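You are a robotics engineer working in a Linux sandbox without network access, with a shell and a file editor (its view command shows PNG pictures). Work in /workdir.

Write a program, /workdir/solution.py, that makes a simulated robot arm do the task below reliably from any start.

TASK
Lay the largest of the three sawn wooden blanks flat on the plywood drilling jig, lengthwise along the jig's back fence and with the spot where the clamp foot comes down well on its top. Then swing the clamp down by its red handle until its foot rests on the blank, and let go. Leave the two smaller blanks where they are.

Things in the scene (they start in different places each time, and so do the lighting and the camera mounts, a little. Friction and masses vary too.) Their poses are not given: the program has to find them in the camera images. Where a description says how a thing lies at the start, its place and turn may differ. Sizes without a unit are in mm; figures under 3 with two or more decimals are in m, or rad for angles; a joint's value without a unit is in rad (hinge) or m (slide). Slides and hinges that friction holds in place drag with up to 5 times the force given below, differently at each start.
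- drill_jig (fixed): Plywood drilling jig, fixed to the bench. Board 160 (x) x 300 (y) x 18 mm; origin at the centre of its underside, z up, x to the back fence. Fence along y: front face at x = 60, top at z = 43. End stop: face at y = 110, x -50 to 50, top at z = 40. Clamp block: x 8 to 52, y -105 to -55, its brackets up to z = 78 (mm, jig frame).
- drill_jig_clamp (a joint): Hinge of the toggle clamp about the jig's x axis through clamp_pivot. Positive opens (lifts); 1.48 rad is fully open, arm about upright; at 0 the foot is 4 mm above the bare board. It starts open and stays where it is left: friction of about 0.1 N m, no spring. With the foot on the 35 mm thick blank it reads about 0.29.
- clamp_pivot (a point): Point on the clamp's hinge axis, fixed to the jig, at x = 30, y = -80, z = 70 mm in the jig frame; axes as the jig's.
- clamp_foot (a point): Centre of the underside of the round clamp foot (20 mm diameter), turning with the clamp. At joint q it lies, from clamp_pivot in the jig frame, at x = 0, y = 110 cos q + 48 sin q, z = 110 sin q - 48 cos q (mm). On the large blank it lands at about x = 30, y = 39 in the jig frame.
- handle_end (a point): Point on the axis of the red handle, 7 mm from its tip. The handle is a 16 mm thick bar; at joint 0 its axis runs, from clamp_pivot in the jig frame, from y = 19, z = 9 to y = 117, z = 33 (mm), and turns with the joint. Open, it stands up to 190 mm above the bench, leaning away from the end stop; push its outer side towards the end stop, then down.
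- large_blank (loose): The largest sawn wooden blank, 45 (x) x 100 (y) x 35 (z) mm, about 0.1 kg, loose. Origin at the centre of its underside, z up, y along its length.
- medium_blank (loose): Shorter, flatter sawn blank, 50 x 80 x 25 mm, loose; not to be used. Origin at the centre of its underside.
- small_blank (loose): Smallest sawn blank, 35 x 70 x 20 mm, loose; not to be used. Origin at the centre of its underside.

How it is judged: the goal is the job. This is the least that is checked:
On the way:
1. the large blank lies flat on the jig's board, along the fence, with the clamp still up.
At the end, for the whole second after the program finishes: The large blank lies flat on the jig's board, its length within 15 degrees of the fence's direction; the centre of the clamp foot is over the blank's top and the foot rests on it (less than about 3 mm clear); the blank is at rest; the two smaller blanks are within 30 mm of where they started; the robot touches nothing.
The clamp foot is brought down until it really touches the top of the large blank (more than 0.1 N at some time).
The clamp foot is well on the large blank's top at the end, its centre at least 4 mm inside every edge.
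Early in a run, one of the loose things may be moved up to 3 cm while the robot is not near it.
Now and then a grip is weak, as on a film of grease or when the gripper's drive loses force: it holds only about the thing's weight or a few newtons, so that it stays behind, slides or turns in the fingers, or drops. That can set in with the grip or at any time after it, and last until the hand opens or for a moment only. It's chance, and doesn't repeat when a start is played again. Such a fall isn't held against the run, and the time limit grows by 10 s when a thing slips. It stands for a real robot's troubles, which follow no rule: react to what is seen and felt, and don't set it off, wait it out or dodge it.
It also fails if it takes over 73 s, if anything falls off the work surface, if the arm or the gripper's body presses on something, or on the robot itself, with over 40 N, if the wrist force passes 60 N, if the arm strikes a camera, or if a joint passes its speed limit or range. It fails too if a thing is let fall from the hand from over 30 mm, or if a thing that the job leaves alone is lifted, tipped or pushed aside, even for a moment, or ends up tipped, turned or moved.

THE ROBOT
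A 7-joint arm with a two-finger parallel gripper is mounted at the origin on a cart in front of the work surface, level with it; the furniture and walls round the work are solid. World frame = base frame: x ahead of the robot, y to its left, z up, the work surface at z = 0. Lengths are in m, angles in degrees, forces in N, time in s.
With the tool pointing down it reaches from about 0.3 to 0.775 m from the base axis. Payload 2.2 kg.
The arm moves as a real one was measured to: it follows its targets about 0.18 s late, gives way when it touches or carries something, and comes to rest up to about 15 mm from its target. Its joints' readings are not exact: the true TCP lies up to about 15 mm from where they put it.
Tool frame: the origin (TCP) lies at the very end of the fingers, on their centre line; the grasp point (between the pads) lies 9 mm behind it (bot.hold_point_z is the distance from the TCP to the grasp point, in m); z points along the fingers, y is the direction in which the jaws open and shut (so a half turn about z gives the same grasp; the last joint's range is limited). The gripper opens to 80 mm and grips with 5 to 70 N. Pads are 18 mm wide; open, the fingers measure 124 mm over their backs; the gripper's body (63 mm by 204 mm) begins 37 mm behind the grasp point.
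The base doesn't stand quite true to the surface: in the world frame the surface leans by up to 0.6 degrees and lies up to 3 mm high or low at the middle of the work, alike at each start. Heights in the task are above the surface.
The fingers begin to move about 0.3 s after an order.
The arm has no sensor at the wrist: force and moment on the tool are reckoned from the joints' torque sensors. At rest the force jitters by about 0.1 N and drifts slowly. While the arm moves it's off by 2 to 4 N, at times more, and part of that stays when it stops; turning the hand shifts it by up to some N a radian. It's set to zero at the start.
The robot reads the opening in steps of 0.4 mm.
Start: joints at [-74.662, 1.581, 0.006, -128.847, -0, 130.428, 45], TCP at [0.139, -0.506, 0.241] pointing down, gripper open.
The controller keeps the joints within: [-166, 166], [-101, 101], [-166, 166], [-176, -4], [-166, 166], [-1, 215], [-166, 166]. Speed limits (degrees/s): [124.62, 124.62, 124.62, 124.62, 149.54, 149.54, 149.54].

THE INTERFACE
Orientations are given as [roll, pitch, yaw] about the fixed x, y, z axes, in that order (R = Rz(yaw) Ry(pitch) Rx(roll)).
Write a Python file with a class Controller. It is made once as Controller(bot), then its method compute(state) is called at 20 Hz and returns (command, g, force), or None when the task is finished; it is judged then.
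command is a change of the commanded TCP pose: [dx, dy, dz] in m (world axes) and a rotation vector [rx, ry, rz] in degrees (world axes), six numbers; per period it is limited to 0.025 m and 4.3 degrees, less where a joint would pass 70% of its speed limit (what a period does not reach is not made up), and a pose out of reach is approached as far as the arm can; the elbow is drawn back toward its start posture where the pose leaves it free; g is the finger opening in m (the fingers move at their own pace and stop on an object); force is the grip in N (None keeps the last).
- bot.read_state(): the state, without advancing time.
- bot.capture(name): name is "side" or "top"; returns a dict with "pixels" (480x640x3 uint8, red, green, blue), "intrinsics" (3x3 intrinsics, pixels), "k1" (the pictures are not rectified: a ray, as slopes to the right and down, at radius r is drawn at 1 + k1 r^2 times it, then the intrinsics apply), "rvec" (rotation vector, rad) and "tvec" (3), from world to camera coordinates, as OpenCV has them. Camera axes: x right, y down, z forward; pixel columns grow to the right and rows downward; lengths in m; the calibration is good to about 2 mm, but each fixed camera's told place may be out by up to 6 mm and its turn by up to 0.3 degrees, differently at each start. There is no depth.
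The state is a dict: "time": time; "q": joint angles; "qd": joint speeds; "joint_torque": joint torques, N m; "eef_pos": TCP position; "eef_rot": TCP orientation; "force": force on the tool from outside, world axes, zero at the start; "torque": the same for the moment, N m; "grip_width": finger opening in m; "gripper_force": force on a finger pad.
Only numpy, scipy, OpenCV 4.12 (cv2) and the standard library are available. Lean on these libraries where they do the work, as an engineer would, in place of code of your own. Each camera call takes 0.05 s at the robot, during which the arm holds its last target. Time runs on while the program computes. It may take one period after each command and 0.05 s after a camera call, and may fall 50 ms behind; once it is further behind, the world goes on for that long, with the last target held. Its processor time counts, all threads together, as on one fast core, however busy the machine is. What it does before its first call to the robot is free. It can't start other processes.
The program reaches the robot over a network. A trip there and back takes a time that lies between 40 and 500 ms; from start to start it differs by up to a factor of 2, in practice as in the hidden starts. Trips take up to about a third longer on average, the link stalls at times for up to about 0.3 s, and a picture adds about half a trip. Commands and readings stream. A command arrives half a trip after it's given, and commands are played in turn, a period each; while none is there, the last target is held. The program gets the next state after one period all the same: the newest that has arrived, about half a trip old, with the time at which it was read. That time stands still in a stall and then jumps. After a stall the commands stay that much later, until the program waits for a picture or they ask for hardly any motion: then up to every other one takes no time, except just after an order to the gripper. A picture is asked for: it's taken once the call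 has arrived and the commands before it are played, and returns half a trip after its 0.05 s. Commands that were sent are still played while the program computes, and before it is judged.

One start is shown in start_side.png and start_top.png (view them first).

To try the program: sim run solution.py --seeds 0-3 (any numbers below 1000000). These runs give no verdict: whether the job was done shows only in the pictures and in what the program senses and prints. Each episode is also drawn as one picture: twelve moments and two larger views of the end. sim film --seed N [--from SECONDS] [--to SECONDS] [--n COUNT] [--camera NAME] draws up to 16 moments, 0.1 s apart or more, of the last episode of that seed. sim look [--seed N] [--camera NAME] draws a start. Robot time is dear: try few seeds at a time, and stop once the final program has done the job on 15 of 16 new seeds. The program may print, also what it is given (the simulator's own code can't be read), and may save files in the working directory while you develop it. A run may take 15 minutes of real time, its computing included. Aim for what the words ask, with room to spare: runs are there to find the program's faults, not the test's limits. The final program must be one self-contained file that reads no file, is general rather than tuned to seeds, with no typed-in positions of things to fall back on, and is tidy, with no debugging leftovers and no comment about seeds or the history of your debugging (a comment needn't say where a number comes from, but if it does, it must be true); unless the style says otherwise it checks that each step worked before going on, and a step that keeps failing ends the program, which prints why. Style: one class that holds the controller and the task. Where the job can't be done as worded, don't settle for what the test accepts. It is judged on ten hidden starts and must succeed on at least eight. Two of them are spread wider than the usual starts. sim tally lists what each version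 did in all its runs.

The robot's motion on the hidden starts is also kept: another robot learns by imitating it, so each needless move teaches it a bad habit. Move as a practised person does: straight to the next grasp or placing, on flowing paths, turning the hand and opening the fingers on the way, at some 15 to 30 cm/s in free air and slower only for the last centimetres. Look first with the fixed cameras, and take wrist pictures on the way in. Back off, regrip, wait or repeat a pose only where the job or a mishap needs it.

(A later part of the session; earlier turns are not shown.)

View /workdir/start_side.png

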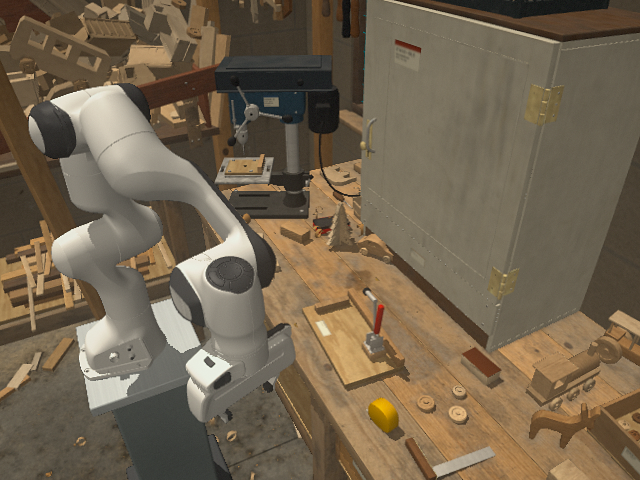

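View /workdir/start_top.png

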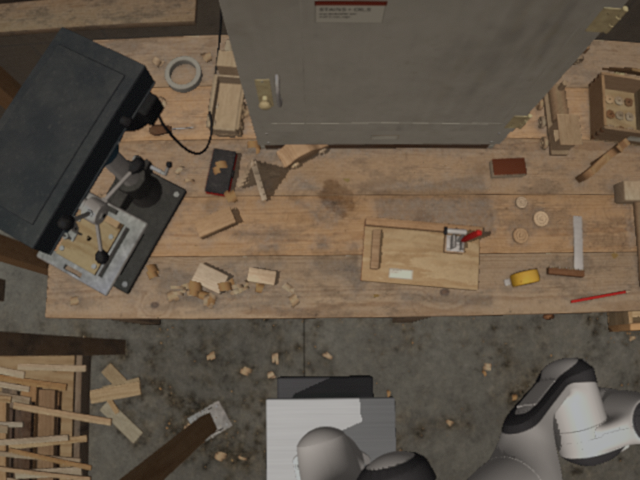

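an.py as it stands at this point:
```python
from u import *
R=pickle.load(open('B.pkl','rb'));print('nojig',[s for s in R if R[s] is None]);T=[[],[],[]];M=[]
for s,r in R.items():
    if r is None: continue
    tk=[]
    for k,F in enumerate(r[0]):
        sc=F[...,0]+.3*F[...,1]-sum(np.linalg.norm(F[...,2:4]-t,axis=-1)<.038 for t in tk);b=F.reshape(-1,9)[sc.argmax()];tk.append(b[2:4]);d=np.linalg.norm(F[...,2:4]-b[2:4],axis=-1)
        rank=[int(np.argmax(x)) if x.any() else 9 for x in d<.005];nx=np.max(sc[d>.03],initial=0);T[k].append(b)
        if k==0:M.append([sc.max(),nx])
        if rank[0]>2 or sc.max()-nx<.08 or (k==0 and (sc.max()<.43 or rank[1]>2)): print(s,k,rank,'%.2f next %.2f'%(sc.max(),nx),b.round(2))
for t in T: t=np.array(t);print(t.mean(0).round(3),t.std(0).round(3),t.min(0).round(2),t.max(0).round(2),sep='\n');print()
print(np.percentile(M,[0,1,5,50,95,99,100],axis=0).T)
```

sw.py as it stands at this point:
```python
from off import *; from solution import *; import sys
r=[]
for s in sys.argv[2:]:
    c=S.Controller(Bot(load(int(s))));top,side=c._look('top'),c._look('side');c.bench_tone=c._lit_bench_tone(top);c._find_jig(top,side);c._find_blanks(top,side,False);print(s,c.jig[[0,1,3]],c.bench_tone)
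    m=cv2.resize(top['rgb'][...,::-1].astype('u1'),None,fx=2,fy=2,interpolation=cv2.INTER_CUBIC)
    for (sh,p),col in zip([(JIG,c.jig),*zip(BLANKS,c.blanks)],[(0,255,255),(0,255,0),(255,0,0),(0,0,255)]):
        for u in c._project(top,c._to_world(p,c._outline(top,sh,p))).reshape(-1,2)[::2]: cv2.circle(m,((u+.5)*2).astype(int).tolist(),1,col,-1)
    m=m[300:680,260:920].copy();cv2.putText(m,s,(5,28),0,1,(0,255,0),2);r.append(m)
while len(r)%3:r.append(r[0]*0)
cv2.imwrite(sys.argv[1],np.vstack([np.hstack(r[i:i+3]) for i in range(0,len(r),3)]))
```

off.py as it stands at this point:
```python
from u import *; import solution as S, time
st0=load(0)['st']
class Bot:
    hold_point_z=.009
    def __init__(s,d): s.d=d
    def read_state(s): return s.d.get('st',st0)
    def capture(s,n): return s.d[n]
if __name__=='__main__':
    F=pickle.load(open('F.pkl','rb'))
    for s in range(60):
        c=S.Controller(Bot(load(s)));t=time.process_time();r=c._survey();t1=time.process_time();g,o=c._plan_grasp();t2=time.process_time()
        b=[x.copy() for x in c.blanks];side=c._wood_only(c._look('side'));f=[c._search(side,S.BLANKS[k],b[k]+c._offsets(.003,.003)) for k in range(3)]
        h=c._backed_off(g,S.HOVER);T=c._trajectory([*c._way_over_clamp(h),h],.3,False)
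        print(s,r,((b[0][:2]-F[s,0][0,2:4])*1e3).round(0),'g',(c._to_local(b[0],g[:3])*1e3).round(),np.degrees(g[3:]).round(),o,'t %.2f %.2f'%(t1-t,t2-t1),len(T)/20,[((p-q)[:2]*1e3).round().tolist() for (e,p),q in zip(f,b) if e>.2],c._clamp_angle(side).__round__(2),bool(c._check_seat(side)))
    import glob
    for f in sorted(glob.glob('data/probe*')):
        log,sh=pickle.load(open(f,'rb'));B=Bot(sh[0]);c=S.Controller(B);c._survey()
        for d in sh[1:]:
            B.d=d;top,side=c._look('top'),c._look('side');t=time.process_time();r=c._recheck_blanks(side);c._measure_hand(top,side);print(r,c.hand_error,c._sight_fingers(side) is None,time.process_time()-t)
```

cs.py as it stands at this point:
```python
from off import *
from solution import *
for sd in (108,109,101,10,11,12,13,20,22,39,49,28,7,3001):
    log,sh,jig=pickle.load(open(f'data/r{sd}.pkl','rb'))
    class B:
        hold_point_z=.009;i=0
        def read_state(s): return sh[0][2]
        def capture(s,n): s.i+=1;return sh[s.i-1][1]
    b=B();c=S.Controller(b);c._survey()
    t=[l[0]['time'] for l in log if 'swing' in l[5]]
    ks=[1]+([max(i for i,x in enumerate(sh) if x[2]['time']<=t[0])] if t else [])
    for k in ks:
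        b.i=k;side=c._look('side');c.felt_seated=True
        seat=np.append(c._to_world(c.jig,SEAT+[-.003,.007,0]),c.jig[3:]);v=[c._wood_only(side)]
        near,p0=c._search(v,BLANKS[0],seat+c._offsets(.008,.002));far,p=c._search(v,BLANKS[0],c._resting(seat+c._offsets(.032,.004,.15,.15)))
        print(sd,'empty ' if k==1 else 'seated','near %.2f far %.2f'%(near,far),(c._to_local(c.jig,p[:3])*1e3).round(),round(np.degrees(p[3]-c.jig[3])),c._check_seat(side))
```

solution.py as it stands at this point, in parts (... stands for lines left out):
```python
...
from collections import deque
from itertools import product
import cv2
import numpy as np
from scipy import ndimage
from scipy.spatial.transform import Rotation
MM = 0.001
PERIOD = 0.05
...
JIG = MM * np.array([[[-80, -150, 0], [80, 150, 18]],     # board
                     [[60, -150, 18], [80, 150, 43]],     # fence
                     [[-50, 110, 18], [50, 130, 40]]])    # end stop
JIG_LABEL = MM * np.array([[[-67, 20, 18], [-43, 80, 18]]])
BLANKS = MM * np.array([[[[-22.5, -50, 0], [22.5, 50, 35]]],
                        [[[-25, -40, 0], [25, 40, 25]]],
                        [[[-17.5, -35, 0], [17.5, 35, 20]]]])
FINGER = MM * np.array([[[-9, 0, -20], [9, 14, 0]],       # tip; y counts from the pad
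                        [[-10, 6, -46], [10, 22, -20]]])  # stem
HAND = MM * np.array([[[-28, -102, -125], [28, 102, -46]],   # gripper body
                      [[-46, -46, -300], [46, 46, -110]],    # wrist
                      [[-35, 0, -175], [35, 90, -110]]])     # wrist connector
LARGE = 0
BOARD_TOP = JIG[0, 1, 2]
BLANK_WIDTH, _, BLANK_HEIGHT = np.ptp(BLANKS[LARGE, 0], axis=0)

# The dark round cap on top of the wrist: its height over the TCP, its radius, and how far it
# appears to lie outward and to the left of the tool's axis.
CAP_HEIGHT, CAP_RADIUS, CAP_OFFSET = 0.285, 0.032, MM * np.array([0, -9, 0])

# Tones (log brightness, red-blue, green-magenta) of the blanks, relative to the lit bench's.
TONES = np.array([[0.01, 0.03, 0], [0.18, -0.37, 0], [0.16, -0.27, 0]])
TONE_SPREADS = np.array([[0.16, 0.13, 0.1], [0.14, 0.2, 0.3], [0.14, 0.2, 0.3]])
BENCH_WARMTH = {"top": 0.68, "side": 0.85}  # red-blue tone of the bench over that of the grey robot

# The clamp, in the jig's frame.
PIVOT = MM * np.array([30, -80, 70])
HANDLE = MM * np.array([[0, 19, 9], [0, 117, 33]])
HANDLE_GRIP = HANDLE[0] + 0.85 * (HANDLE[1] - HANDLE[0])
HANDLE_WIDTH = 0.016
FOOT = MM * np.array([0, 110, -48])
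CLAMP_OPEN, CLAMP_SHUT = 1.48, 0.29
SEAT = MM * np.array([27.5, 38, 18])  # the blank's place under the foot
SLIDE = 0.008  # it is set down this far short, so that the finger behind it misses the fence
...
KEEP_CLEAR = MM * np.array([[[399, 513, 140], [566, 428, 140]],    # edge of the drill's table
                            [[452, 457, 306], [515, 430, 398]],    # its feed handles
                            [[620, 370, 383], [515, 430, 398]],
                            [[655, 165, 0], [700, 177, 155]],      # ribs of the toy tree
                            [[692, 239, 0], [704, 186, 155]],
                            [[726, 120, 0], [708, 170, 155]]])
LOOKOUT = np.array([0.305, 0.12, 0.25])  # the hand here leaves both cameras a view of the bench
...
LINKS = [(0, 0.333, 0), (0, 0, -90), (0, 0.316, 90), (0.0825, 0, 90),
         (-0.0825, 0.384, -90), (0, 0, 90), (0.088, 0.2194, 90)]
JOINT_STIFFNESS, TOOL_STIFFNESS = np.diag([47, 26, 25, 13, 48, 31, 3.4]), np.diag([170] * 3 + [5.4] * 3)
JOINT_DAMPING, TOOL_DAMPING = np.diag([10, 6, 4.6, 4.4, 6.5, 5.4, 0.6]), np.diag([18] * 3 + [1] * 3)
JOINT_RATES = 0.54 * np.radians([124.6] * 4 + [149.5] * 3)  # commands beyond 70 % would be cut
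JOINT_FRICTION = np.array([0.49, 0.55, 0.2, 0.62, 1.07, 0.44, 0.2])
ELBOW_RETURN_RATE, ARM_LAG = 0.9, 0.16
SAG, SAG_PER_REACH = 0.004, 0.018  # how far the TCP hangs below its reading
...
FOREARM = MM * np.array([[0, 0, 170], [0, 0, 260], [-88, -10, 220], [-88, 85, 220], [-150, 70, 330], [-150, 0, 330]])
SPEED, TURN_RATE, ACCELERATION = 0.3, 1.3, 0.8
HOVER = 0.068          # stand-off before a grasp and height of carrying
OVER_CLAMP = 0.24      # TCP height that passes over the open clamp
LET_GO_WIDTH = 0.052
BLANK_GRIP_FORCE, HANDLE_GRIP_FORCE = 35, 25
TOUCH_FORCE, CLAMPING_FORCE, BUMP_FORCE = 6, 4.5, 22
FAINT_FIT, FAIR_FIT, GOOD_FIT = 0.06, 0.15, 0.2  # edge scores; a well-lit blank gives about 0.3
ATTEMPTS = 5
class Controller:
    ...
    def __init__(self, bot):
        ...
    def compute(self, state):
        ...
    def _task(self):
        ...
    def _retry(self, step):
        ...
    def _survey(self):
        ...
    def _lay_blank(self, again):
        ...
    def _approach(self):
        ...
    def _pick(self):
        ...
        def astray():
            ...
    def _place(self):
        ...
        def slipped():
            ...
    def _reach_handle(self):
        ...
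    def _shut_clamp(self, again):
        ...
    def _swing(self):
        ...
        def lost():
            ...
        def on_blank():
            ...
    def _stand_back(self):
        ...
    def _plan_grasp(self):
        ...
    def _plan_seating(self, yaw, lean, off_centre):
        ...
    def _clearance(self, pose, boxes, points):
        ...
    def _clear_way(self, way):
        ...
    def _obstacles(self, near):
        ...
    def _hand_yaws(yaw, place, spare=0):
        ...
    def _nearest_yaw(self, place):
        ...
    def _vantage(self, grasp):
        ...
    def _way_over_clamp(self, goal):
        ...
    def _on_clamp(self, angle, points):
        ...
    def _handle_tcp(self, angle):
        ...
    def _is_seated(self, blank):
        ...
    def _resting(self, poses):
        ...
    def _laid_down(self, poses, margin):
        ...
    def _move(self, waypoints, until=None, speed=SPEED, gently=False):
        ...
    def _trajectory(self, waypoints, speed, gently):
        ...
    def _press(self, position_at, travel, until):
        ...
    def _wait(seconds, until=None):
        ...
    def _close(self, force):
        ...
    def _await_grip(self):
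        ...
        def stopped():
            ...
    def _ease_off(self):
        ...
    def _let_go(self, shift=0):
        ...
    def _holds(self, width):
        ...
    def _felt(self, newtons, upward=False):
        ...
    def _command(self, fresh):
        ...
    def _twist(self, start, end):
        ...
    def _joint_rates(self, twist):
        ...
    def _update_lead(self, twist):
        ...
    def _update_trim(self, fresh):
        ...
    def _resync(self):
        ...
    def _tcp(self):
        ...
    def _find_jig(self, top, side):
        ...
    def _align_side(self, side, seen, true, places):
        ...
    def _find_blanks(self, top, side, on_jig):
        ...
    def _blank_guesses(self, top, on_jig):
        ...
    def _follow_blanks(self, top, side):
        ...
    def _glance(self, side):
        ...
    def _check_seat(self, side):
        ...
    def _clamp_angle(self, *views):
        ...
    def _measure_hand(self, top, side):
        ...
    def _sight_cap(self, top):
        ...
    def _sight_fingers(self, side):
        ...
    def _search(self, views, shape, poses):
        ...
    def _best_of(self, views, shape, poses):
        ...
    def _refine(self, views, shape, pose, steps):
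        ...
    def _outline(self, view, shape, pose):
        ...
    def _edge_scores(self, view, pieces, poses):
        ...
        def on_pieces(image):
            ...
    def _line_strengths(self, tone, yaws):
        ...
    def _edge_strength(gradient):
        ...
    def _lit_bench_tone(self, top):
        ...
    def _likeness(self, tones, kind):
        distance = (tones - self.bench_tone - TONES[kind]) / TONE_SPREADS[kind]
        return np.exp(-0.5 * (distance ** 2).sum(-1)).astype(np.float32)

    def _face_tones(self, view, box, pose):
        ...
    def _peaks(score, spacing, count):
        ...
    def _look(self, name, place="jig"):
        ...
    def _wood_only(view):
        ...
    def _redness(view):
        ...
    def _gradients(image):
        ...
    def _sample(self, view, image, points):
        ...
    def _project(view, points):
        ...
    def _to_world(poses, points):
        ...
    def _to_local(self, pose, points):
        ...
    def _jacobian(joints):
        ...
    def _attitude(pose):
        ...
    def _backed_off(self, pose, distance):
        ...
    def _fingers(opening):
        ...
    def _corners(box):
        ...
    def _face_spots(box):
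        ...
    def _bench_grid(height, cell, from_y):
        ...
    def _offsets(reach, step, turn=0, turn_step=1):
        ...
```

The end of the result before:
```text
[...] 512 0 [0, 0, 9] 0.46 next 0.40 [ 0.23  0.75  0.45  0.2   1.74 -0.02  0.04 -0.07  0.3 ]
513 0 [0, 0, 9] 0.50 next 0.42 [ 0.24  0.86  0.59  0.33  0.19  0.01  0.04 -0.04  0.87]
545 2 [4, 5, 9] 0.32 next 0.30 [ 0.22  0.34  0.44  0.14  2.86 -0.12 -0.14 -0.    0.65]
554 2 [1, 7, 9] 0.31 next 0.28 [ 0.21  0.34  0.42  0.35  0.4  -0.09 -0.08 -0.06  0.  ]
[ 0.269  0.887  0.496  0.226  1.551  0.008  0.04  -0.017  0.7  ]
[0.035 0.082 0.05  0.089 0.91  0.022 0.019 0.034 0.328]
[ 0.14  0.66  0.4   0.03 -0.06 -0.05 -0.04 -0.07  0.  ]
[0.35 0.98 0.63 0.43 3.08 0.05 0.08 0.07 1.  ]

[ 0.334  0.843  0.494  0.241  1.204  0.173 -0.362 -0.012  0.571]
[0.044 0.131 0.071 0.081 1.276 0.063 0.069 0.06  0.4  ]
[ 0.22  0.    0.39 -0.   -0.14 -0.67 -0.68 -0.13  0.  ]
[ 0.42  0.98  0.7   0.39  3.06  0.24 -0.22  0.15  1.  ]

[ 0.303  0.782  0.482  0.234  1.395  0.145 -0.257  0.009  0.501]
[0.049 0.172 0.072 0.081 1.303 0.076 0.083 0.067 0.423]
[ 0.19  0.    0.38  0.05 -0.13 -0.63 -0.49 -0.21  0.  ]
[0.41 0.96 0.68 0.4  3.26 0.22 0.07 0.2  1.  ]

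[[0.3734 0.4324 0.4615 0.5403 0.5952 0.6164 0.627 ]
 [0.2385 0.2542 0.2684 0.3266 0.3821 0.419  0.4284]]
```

```bash
cd /workdir && python3 - <<'E'
s=open('solution.py').read()
def rep(a,b):
    global s
    assert s.count(a)==1,a
    s=s.replace(a,b)
rep("[[0.01, 0.03, 0],","[[0.01, 0.04, -0.02],")
rep("[[0.16, 0.13, 0.1],","[[0.14, 0.11, 0.12],")
rep("< 0.39:","< 0.37:")
rep("BENCH_WARMTH =","SHADE = np.array([-0.58, 0, -0.03])  # what a shadow does to a tone\nBENCH_WARMTH =")
rep("""        distance = (tones - self.bench_tone - TONES[kind]) / TONE_SPREADS[kind]
        return np.exp(-0.5 * (distance ** 2).sum(-1)).astype(np.float32)
""","""        off = tones - self.bench_tone - TONES[kind]
        lit, shaded = (np.exp(-0.5 * ((d / TONE_SPREADS[kind]) ** 2).sum(-1)) for d in (off, off - SHADE))
        return np.maximum(lit, 0.7 * shaded).astype(np.float32)
""")
open('solution.py','w').write(s)
E
OMP_NUM_THREADS=1 python3 big.py; python3 an.py; python3 sw.py m.png 302 414 461 467 488 545 510 512 513 2 9 473
```

View /workdir/m.png

```text
nojig []
2 2 [1, 0, 9] 0.46 next 0.41 [ 0.26  0.67  0.43  0.16  3.09  0.1  -0.18 -0.08  0.03]
4 2 [0, 0, 9] 0.39 next 0.31 [ 0.25  0.45  0.44  0.35  2.98  0.12 -0.39  0.14  0.  ]
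18 2 [1, 0, 9] 0.42 next 0.38 [ 0.21  0.68  0.41  0.28  2.76  0.18 -0.22 -0.02  0.  ]
19 2 [1, 3, 9] 0.33 next 0.31 [ 0.2   0.46  0.43  0.34  0.19 -0.   -0.11  0.01  0.  ]
32 0 [1, 5, 9] 0.50 next 0.35 [0.25 0.83 0.57 0.24 0.38 0.02 0.   0.03 1.  ]
41 2 [1, 9, 9] 0.34 next 0.31 [ 0.22  0.39  0.41  0.35  0.47 -0.03 -0.05 -0.06  0.  ]
47 2 [1, 9, 9] 0.35 next 0.30 [ 0.23  0.41  0.41  0.33 -0.07 -0.02 -0.1  -0.03  0.  ]
50 1 [0, 1, 9] 0.42 next 0.40 [ 0.25  0.55  0.42  0.36  2.93  0.12 -0.23 -0.01  0.09]
52 2 [4, 2, 2] 0.35 next 0.33 [ 0.27  0.29  0.42  0.33  0.12 -0.15 -0.15 -0.01  0.  ]
54 2 [1, 9, 9] 0.36 next 0.34 [ 0.2   0.53  0.41  0.36  2.92  0.05 -0.24  0.06  0.  ]
418 2 [1, 7, 9] 0.37 next 0.35 [ 0.21  0.52  0.41  0.34  0.19  0.06 -0.17 -0.05  0.  ]
438 2 [1, 9, 9] 0.42 next 0.35 [ 0.28  0.47  0.42  0.28  0.12  0.01 -0.25  0.03  0.  ]
444 2 [0, 0, 9] 0.38 next 0.35 [ 0.24  0.46  0.41  0.34  0.65  0.12 -0.28  0.1   0.  ]
455 2 [9, 0, 5] 0.41 next 0.33 [ 0.33  0.29  0.42  0.33  2.95 -0.05  0.07 -0.05  0.  ]
456 2 [0, 0, 2] 0.41 next 0.33 [ 0.27  0.47  0.43  0.33  0.31  0.06 -0.26  0.08  0.  ]
457 2 [1, 1, 9] 0.40 next 0.34 [ 0.22  0.59  0.41  0.21  0.22  0.19 -0.17  0.01  0.  ]
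488 1 [0, 1, 3] 0.41 next 0.34 [ 0.24  0.56  0.46  0.14  2.76 -0.26 -0.3  -0.01  0.78]
494 2 [1, 0, 9] 0.40 next 0.36 [ 0.26  0.45  0.43  0.28  2.74  0.1  -0.32  0.06  0.  ]
501 2 [0, 0, 3] 0.50 next 0.43 [ 0.32  0.61  0.43  0.29  2.96  0.14 -0.2  -0.01  0.07]
505 0 [0, 6, 9] 0.52 next 0.32 [ 0.25  0.92  0.57  0.32  2.31 -0.02  0.06 -0.05  1.  ]
509 2 [1, 0, 3] 0.44 next 0.38 [ 0.3   0.49  0.43  0.33  3.26  0.09 -0.18 -0.    0.  ]
510 0 [0, 0, 2] 0.40 next 0.27 [ 0.14  0.87  0.57  0.18  1.65 -0.01  0.05 -0.06  1.  ]
510 2 [1, 3, 9] 0.35 next 0.33 [ 0.2   0.48  0.39  0.26  0.04 -0.52 -0.24 -0.13  0.  ]
513 2 [2, 0, 9] 0.39 next 0.32 [ 0.2   0.61  0.44  0.34  3.06  0.15 -0.19 -0.06  0.15]
526 2 [1, 1, 7] 0.35 next 0.32 [ 0.22  0.46  0.42  0.33  0.5   0.09 -0.14 -0.07  0.  ]
545 2 [2, 3, 9] 0.37 next 0.31 [ 0.2   0.57  0.38  0.13  1.68 -0.44 -0.19 -0.05  0.07]
554 2 [1, 5, 9] 0.35 next 0.31 [ 0.25  0.32  0.7   0.3   1.45 -0.54 -0.33 -0.18  0.92]
558 2 [5, 3, 5] 0.41 next 0.37 [ 0.3   0.37  0.41  0.33  2.66 -0.04 -0.05  0.01  0.  ]
[ 0.269  0.903  0.496  0.226  1.551  0.008  0.04  -0.017  0.7  ]
[0.035 0.052 0.05  0.089 0.91  0.022 0.019 0.034 0.328]
[ 0.14  0.58  0.4   0.03 -0.06 -0.05 -0.04 -0.07  0.  ]
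[0.35 0.98 0.63 0.43 3.08 0.05 0.08 0.07 1.  ]

[ 0.333  0.846  0.493  0.24   1.211  0.175 -0.36  -0.012  0.572]
[0.044 0.118 0.07  0.082 1.281 0.039 0.065 0.059 0.4  ]
[ 0.22  0.44  0.39 -0.   -0.14 -0.26 -0.55 -0.1   0.  ]
[ 0.42  0.98  0.61  0.39  3.06  0.24 -0.22  0.15  1.  ]

[ 0.303  0.784  0.482  0.234  1.355  0.14  -0.257  0.008  0.499]
[0.049 0.164 0.072 0.081 1.294 0.093 0.082 0.067 0.425]
[ 0.19  0.29  0.38  0.05 -0.13 -0.54 -0.48 -0.18  0.  ]
[0.41 0.96 0.7  0.4  3.26 0.22 0.07 0.2  1.  ]

[[0.4022 0.4436 0.482  0.5417 0.5929 0.613  0.6215]
 [0.2548 0.2657 0.2762 0.3231 0.3746 0.4033 0.4194]]
302 [ 0.5893 -0.234   0.1925] [5.0222 0.8044 0.3592]
414 [ 0.5306 -0.0988  0.1589] [4.988  0.7955 0.2827]
461 [ 0.6152 -0.1763  0.1373] [4.8689 0.8157 0.0898]
467 [ 0.5836 -0.2017  0.1001] [4.94   0.8615 0.1267]
488 [ 0.5687 -0.1935  0.151 ] [4.8434 0.7088 0.0634]
545 [ 0.583  -0.1605  0.4405] [4.9228 0.8069 0.0767]
510 [ 0.5884 -0.1672  0.1094] [4.884  0.8128 0.1685]
512 [ 0.5785 -0.1505 -0.0047] [4.9455 0.7297 0.1644]
513 [ 0.5802 -0.1776  0.1024] [4.9784 0.7527 0.1454]
2 [ 0.5862 -0.1232 -0.0898] [4.9919 0.8117 0.1812]
9 [ 0.6252 -0.1101  0.3298] [5.0026 0.8255 0.1282]
473 [ 0.5235 -0.1813  0.011 ] [4.9774 0.8485 0.1069]
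```

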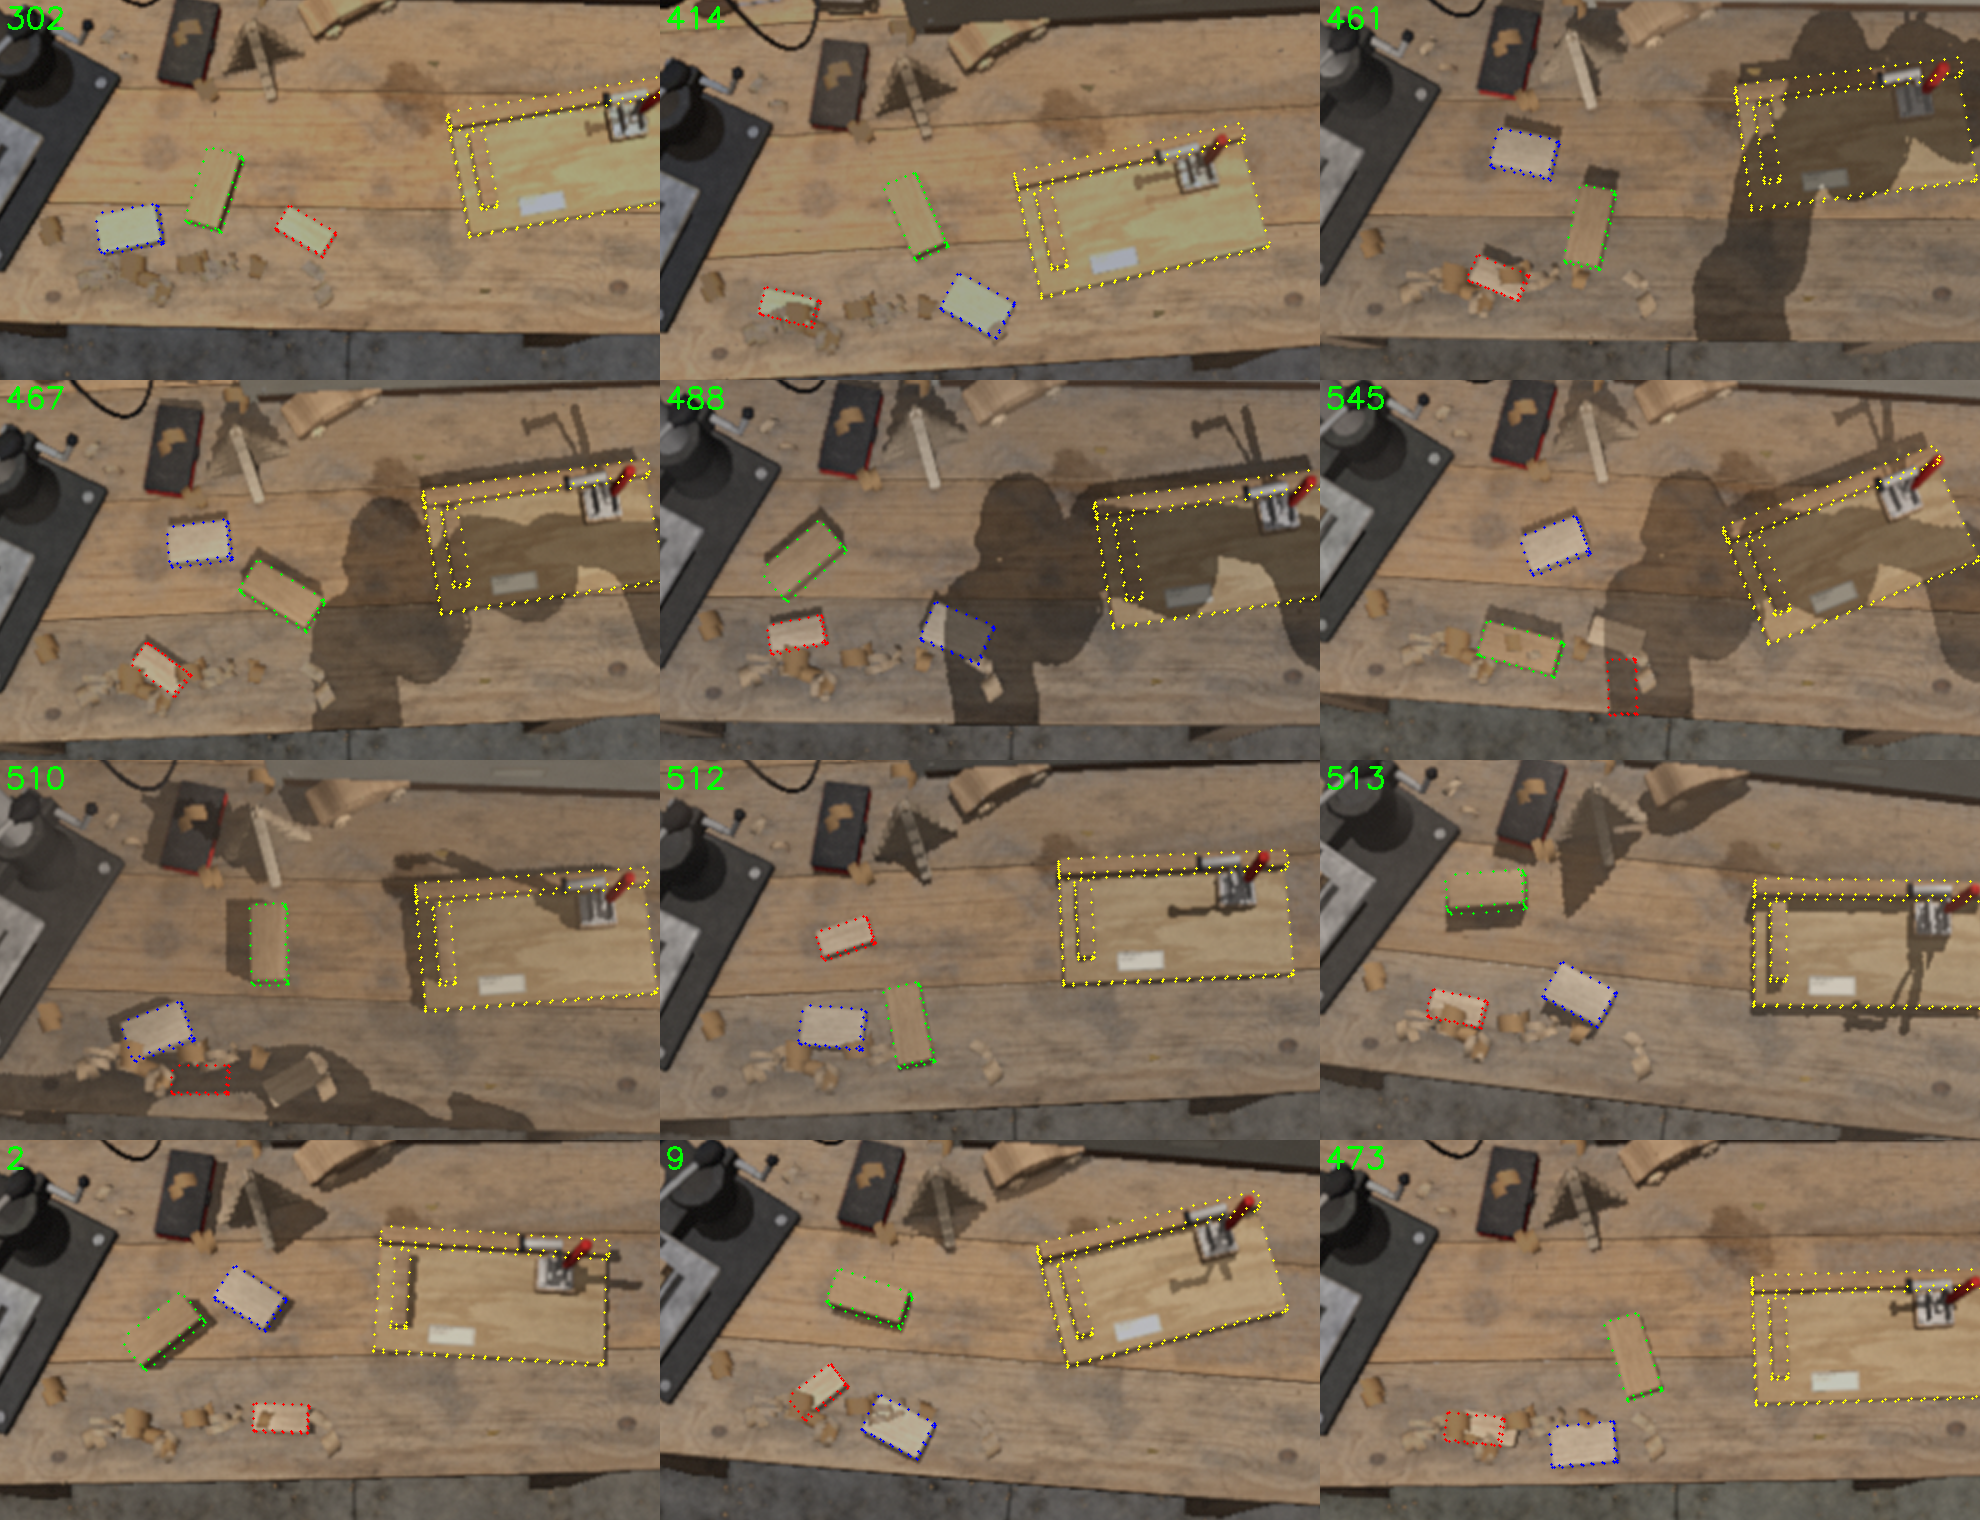

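```bash
cd /workdir && export OMP_NUM_THREADS=1; cat > al.py <<'E'
from off import *; import v16
TR=pickle.load(open('TR.pkl','rb'));A=[]
for s,P in TR.items():
    c=S.Controller(Bot(load(s)));t=time.process_time();r=c._survey();t=time.process_time()-t
    if r: print(s,r);continue
    d=np.linalg.norm((c.blanks[0]-P[0])[:2])*1e3;A.append([d,abs(np.degrees(np.sin(c.blanks[0][3]-P[0][3]))),c.clamp,t])
    if d>3: print(s,A[-1])
print(len(A),np.percentile(A,[0,50,99,100],axis=0))
for sd in (108,109,101,10,11,13,39,3020,3039):
    log,sh,jig=pickle.load(open(f'data/r{sd}.pkl','rb'))
    class B:
        hold_point_z=.009;i=0
        def read_state(s): return sh[0][2]
        def capture(s,n): s.i+=1;return sh[s.i-1][1]
    for k,x in enumerate(sh):
        if x[0]=='top' and np.linalg.norm(x[2]['eef_pos']-S.LOOKOUT)<.03:
            o=[]
            for M in(v16,S):
                b=B();c=M.Controller(b);c._survey();b.i=k;ok=c._find_blanks(c._look('top'),c._look('side'),True);o+=[ok,(c._to_local(c.jig,c.blanks[0][:3])*1e3).round()]
            print(sd,k,*o)
E
python3 al.py & for a in 400 453 506; do sed "s/range(60)/range($a,$a+54)/" jt.py > jt$a.py; python3 jt$a.py > jt$a.txt & done; wait; cat jt4??.txt jt506.txt | tr -d '[]v' | awk '{if($2>.66||$7>158||$5>170||$(NF-3)<8||$(NF-2)<4)print}END{print NR}'
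```

```text
221 [[0.     0.     1.3    0.3922]
 [0.     0.     1.4    0.4505]
 [0.7032 0.6205 1.48   0.533 ]
 [2.0025 0.7653 1.48   0.5586]]
108 6 True [23. 48. 18.] True [23. 48. 18.]
109 7 True [24. 35. 18.] True [23. 33. 18.]
101 7 True [17. 47. 18.] True [17. 47. 18.]
10 5 True [-162.  446.    0.] True [-162.  446.    0.]
11 4 True [ -7. 163.  23.] True [ -7. 163.  23.]
13 7 True [-84. 184.   0.] True [-84. 184.   0.]
39 7 True [18. 45. 18.] True [18. 45. 18.]
3020 5 True [-10.  23.  18.] True [-10.  23.  18.]
3020 7 True [ 6. 19. 18.] True [ 6. 19. 18.]
3020 9 True [22. 16. 18.] True [22. 16. 18.]
3020 12 True [22. 16. 18.] True [22. 16. 18.]
404 0.59 j7 @12.7 164. 155. 144. 0.4  0.33 0.12 19 -31.   0. 0.078  27. 132.   0.  5. 25. 0.01 10.0
421 0.75 j7 @4.3 165. 172. 135. 0.34 0.35 0.12 21 -9. 18. 0.078  -9. -60.  18. 13. 19. 0.02 9.55
442 0.70 j7 @4.3 167. 180. 142. 0.31 0.36 0.12 19 -5. 18. 0.066 -36. -84.  18.  8. 34. 0.05 9.1
446 0.70 j6 @4.5 165. 183. 152. 0.34 0.4  0.12 19 -28.  18. 0.066  -9. -67.  18. -9.  8. 0.07 9.95
454 0.56 j2 @12.5 171. 162. 135. 0.27 0.26 0.17 19 -21.   0. 0.078   0. -73.   0. 76. 10. 0.01 9.4
465 0.60 j7 @12.8 164. 150. 155. 0.41 0.36 0.12 19 -39.   0. 0.078  18. 136.   0.  3. 20. 0.01 10.05
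480 0.66 j6 @4.3 166. 181. 159. 0.33 0.39 0.12 19 -36.  18. 0.066   0. -29.  18. 5. 7. 0.07 9.15
488 0.56 j7 @4.4 164. 161. 163. 0.41 0.37 0.12 19 -47.   8. 0.078  -9. -34.   8. 7. 8. 0.01 9.5
497 0.69 j7 @12.5 164. 169. 136. 0.41 0.35 0.12 21  1. 18. 0.078 -36. -81.  18. 16. 36. 0.03 9.45
498 0.65 j6 @4.3 166. 183. 137. 0.3  0.38 0.12 19 -13.  18. 0.066 -36. -65.  18. -2. 38. 0.07 9.55
516 0.65 j6 @4.4 168. 180. 137. 0.28 0.38 0.12 19 -12.  18. 0.066 -36. -71.  18.  5. 33. 0.07 9.8
551 0.63 j6 @4.5 164. 172. 157. 0.35 0.41 0.12 19 -33.  18. 0.066  36. 121.   0. -15.  34. 0.07 9.85
162
```

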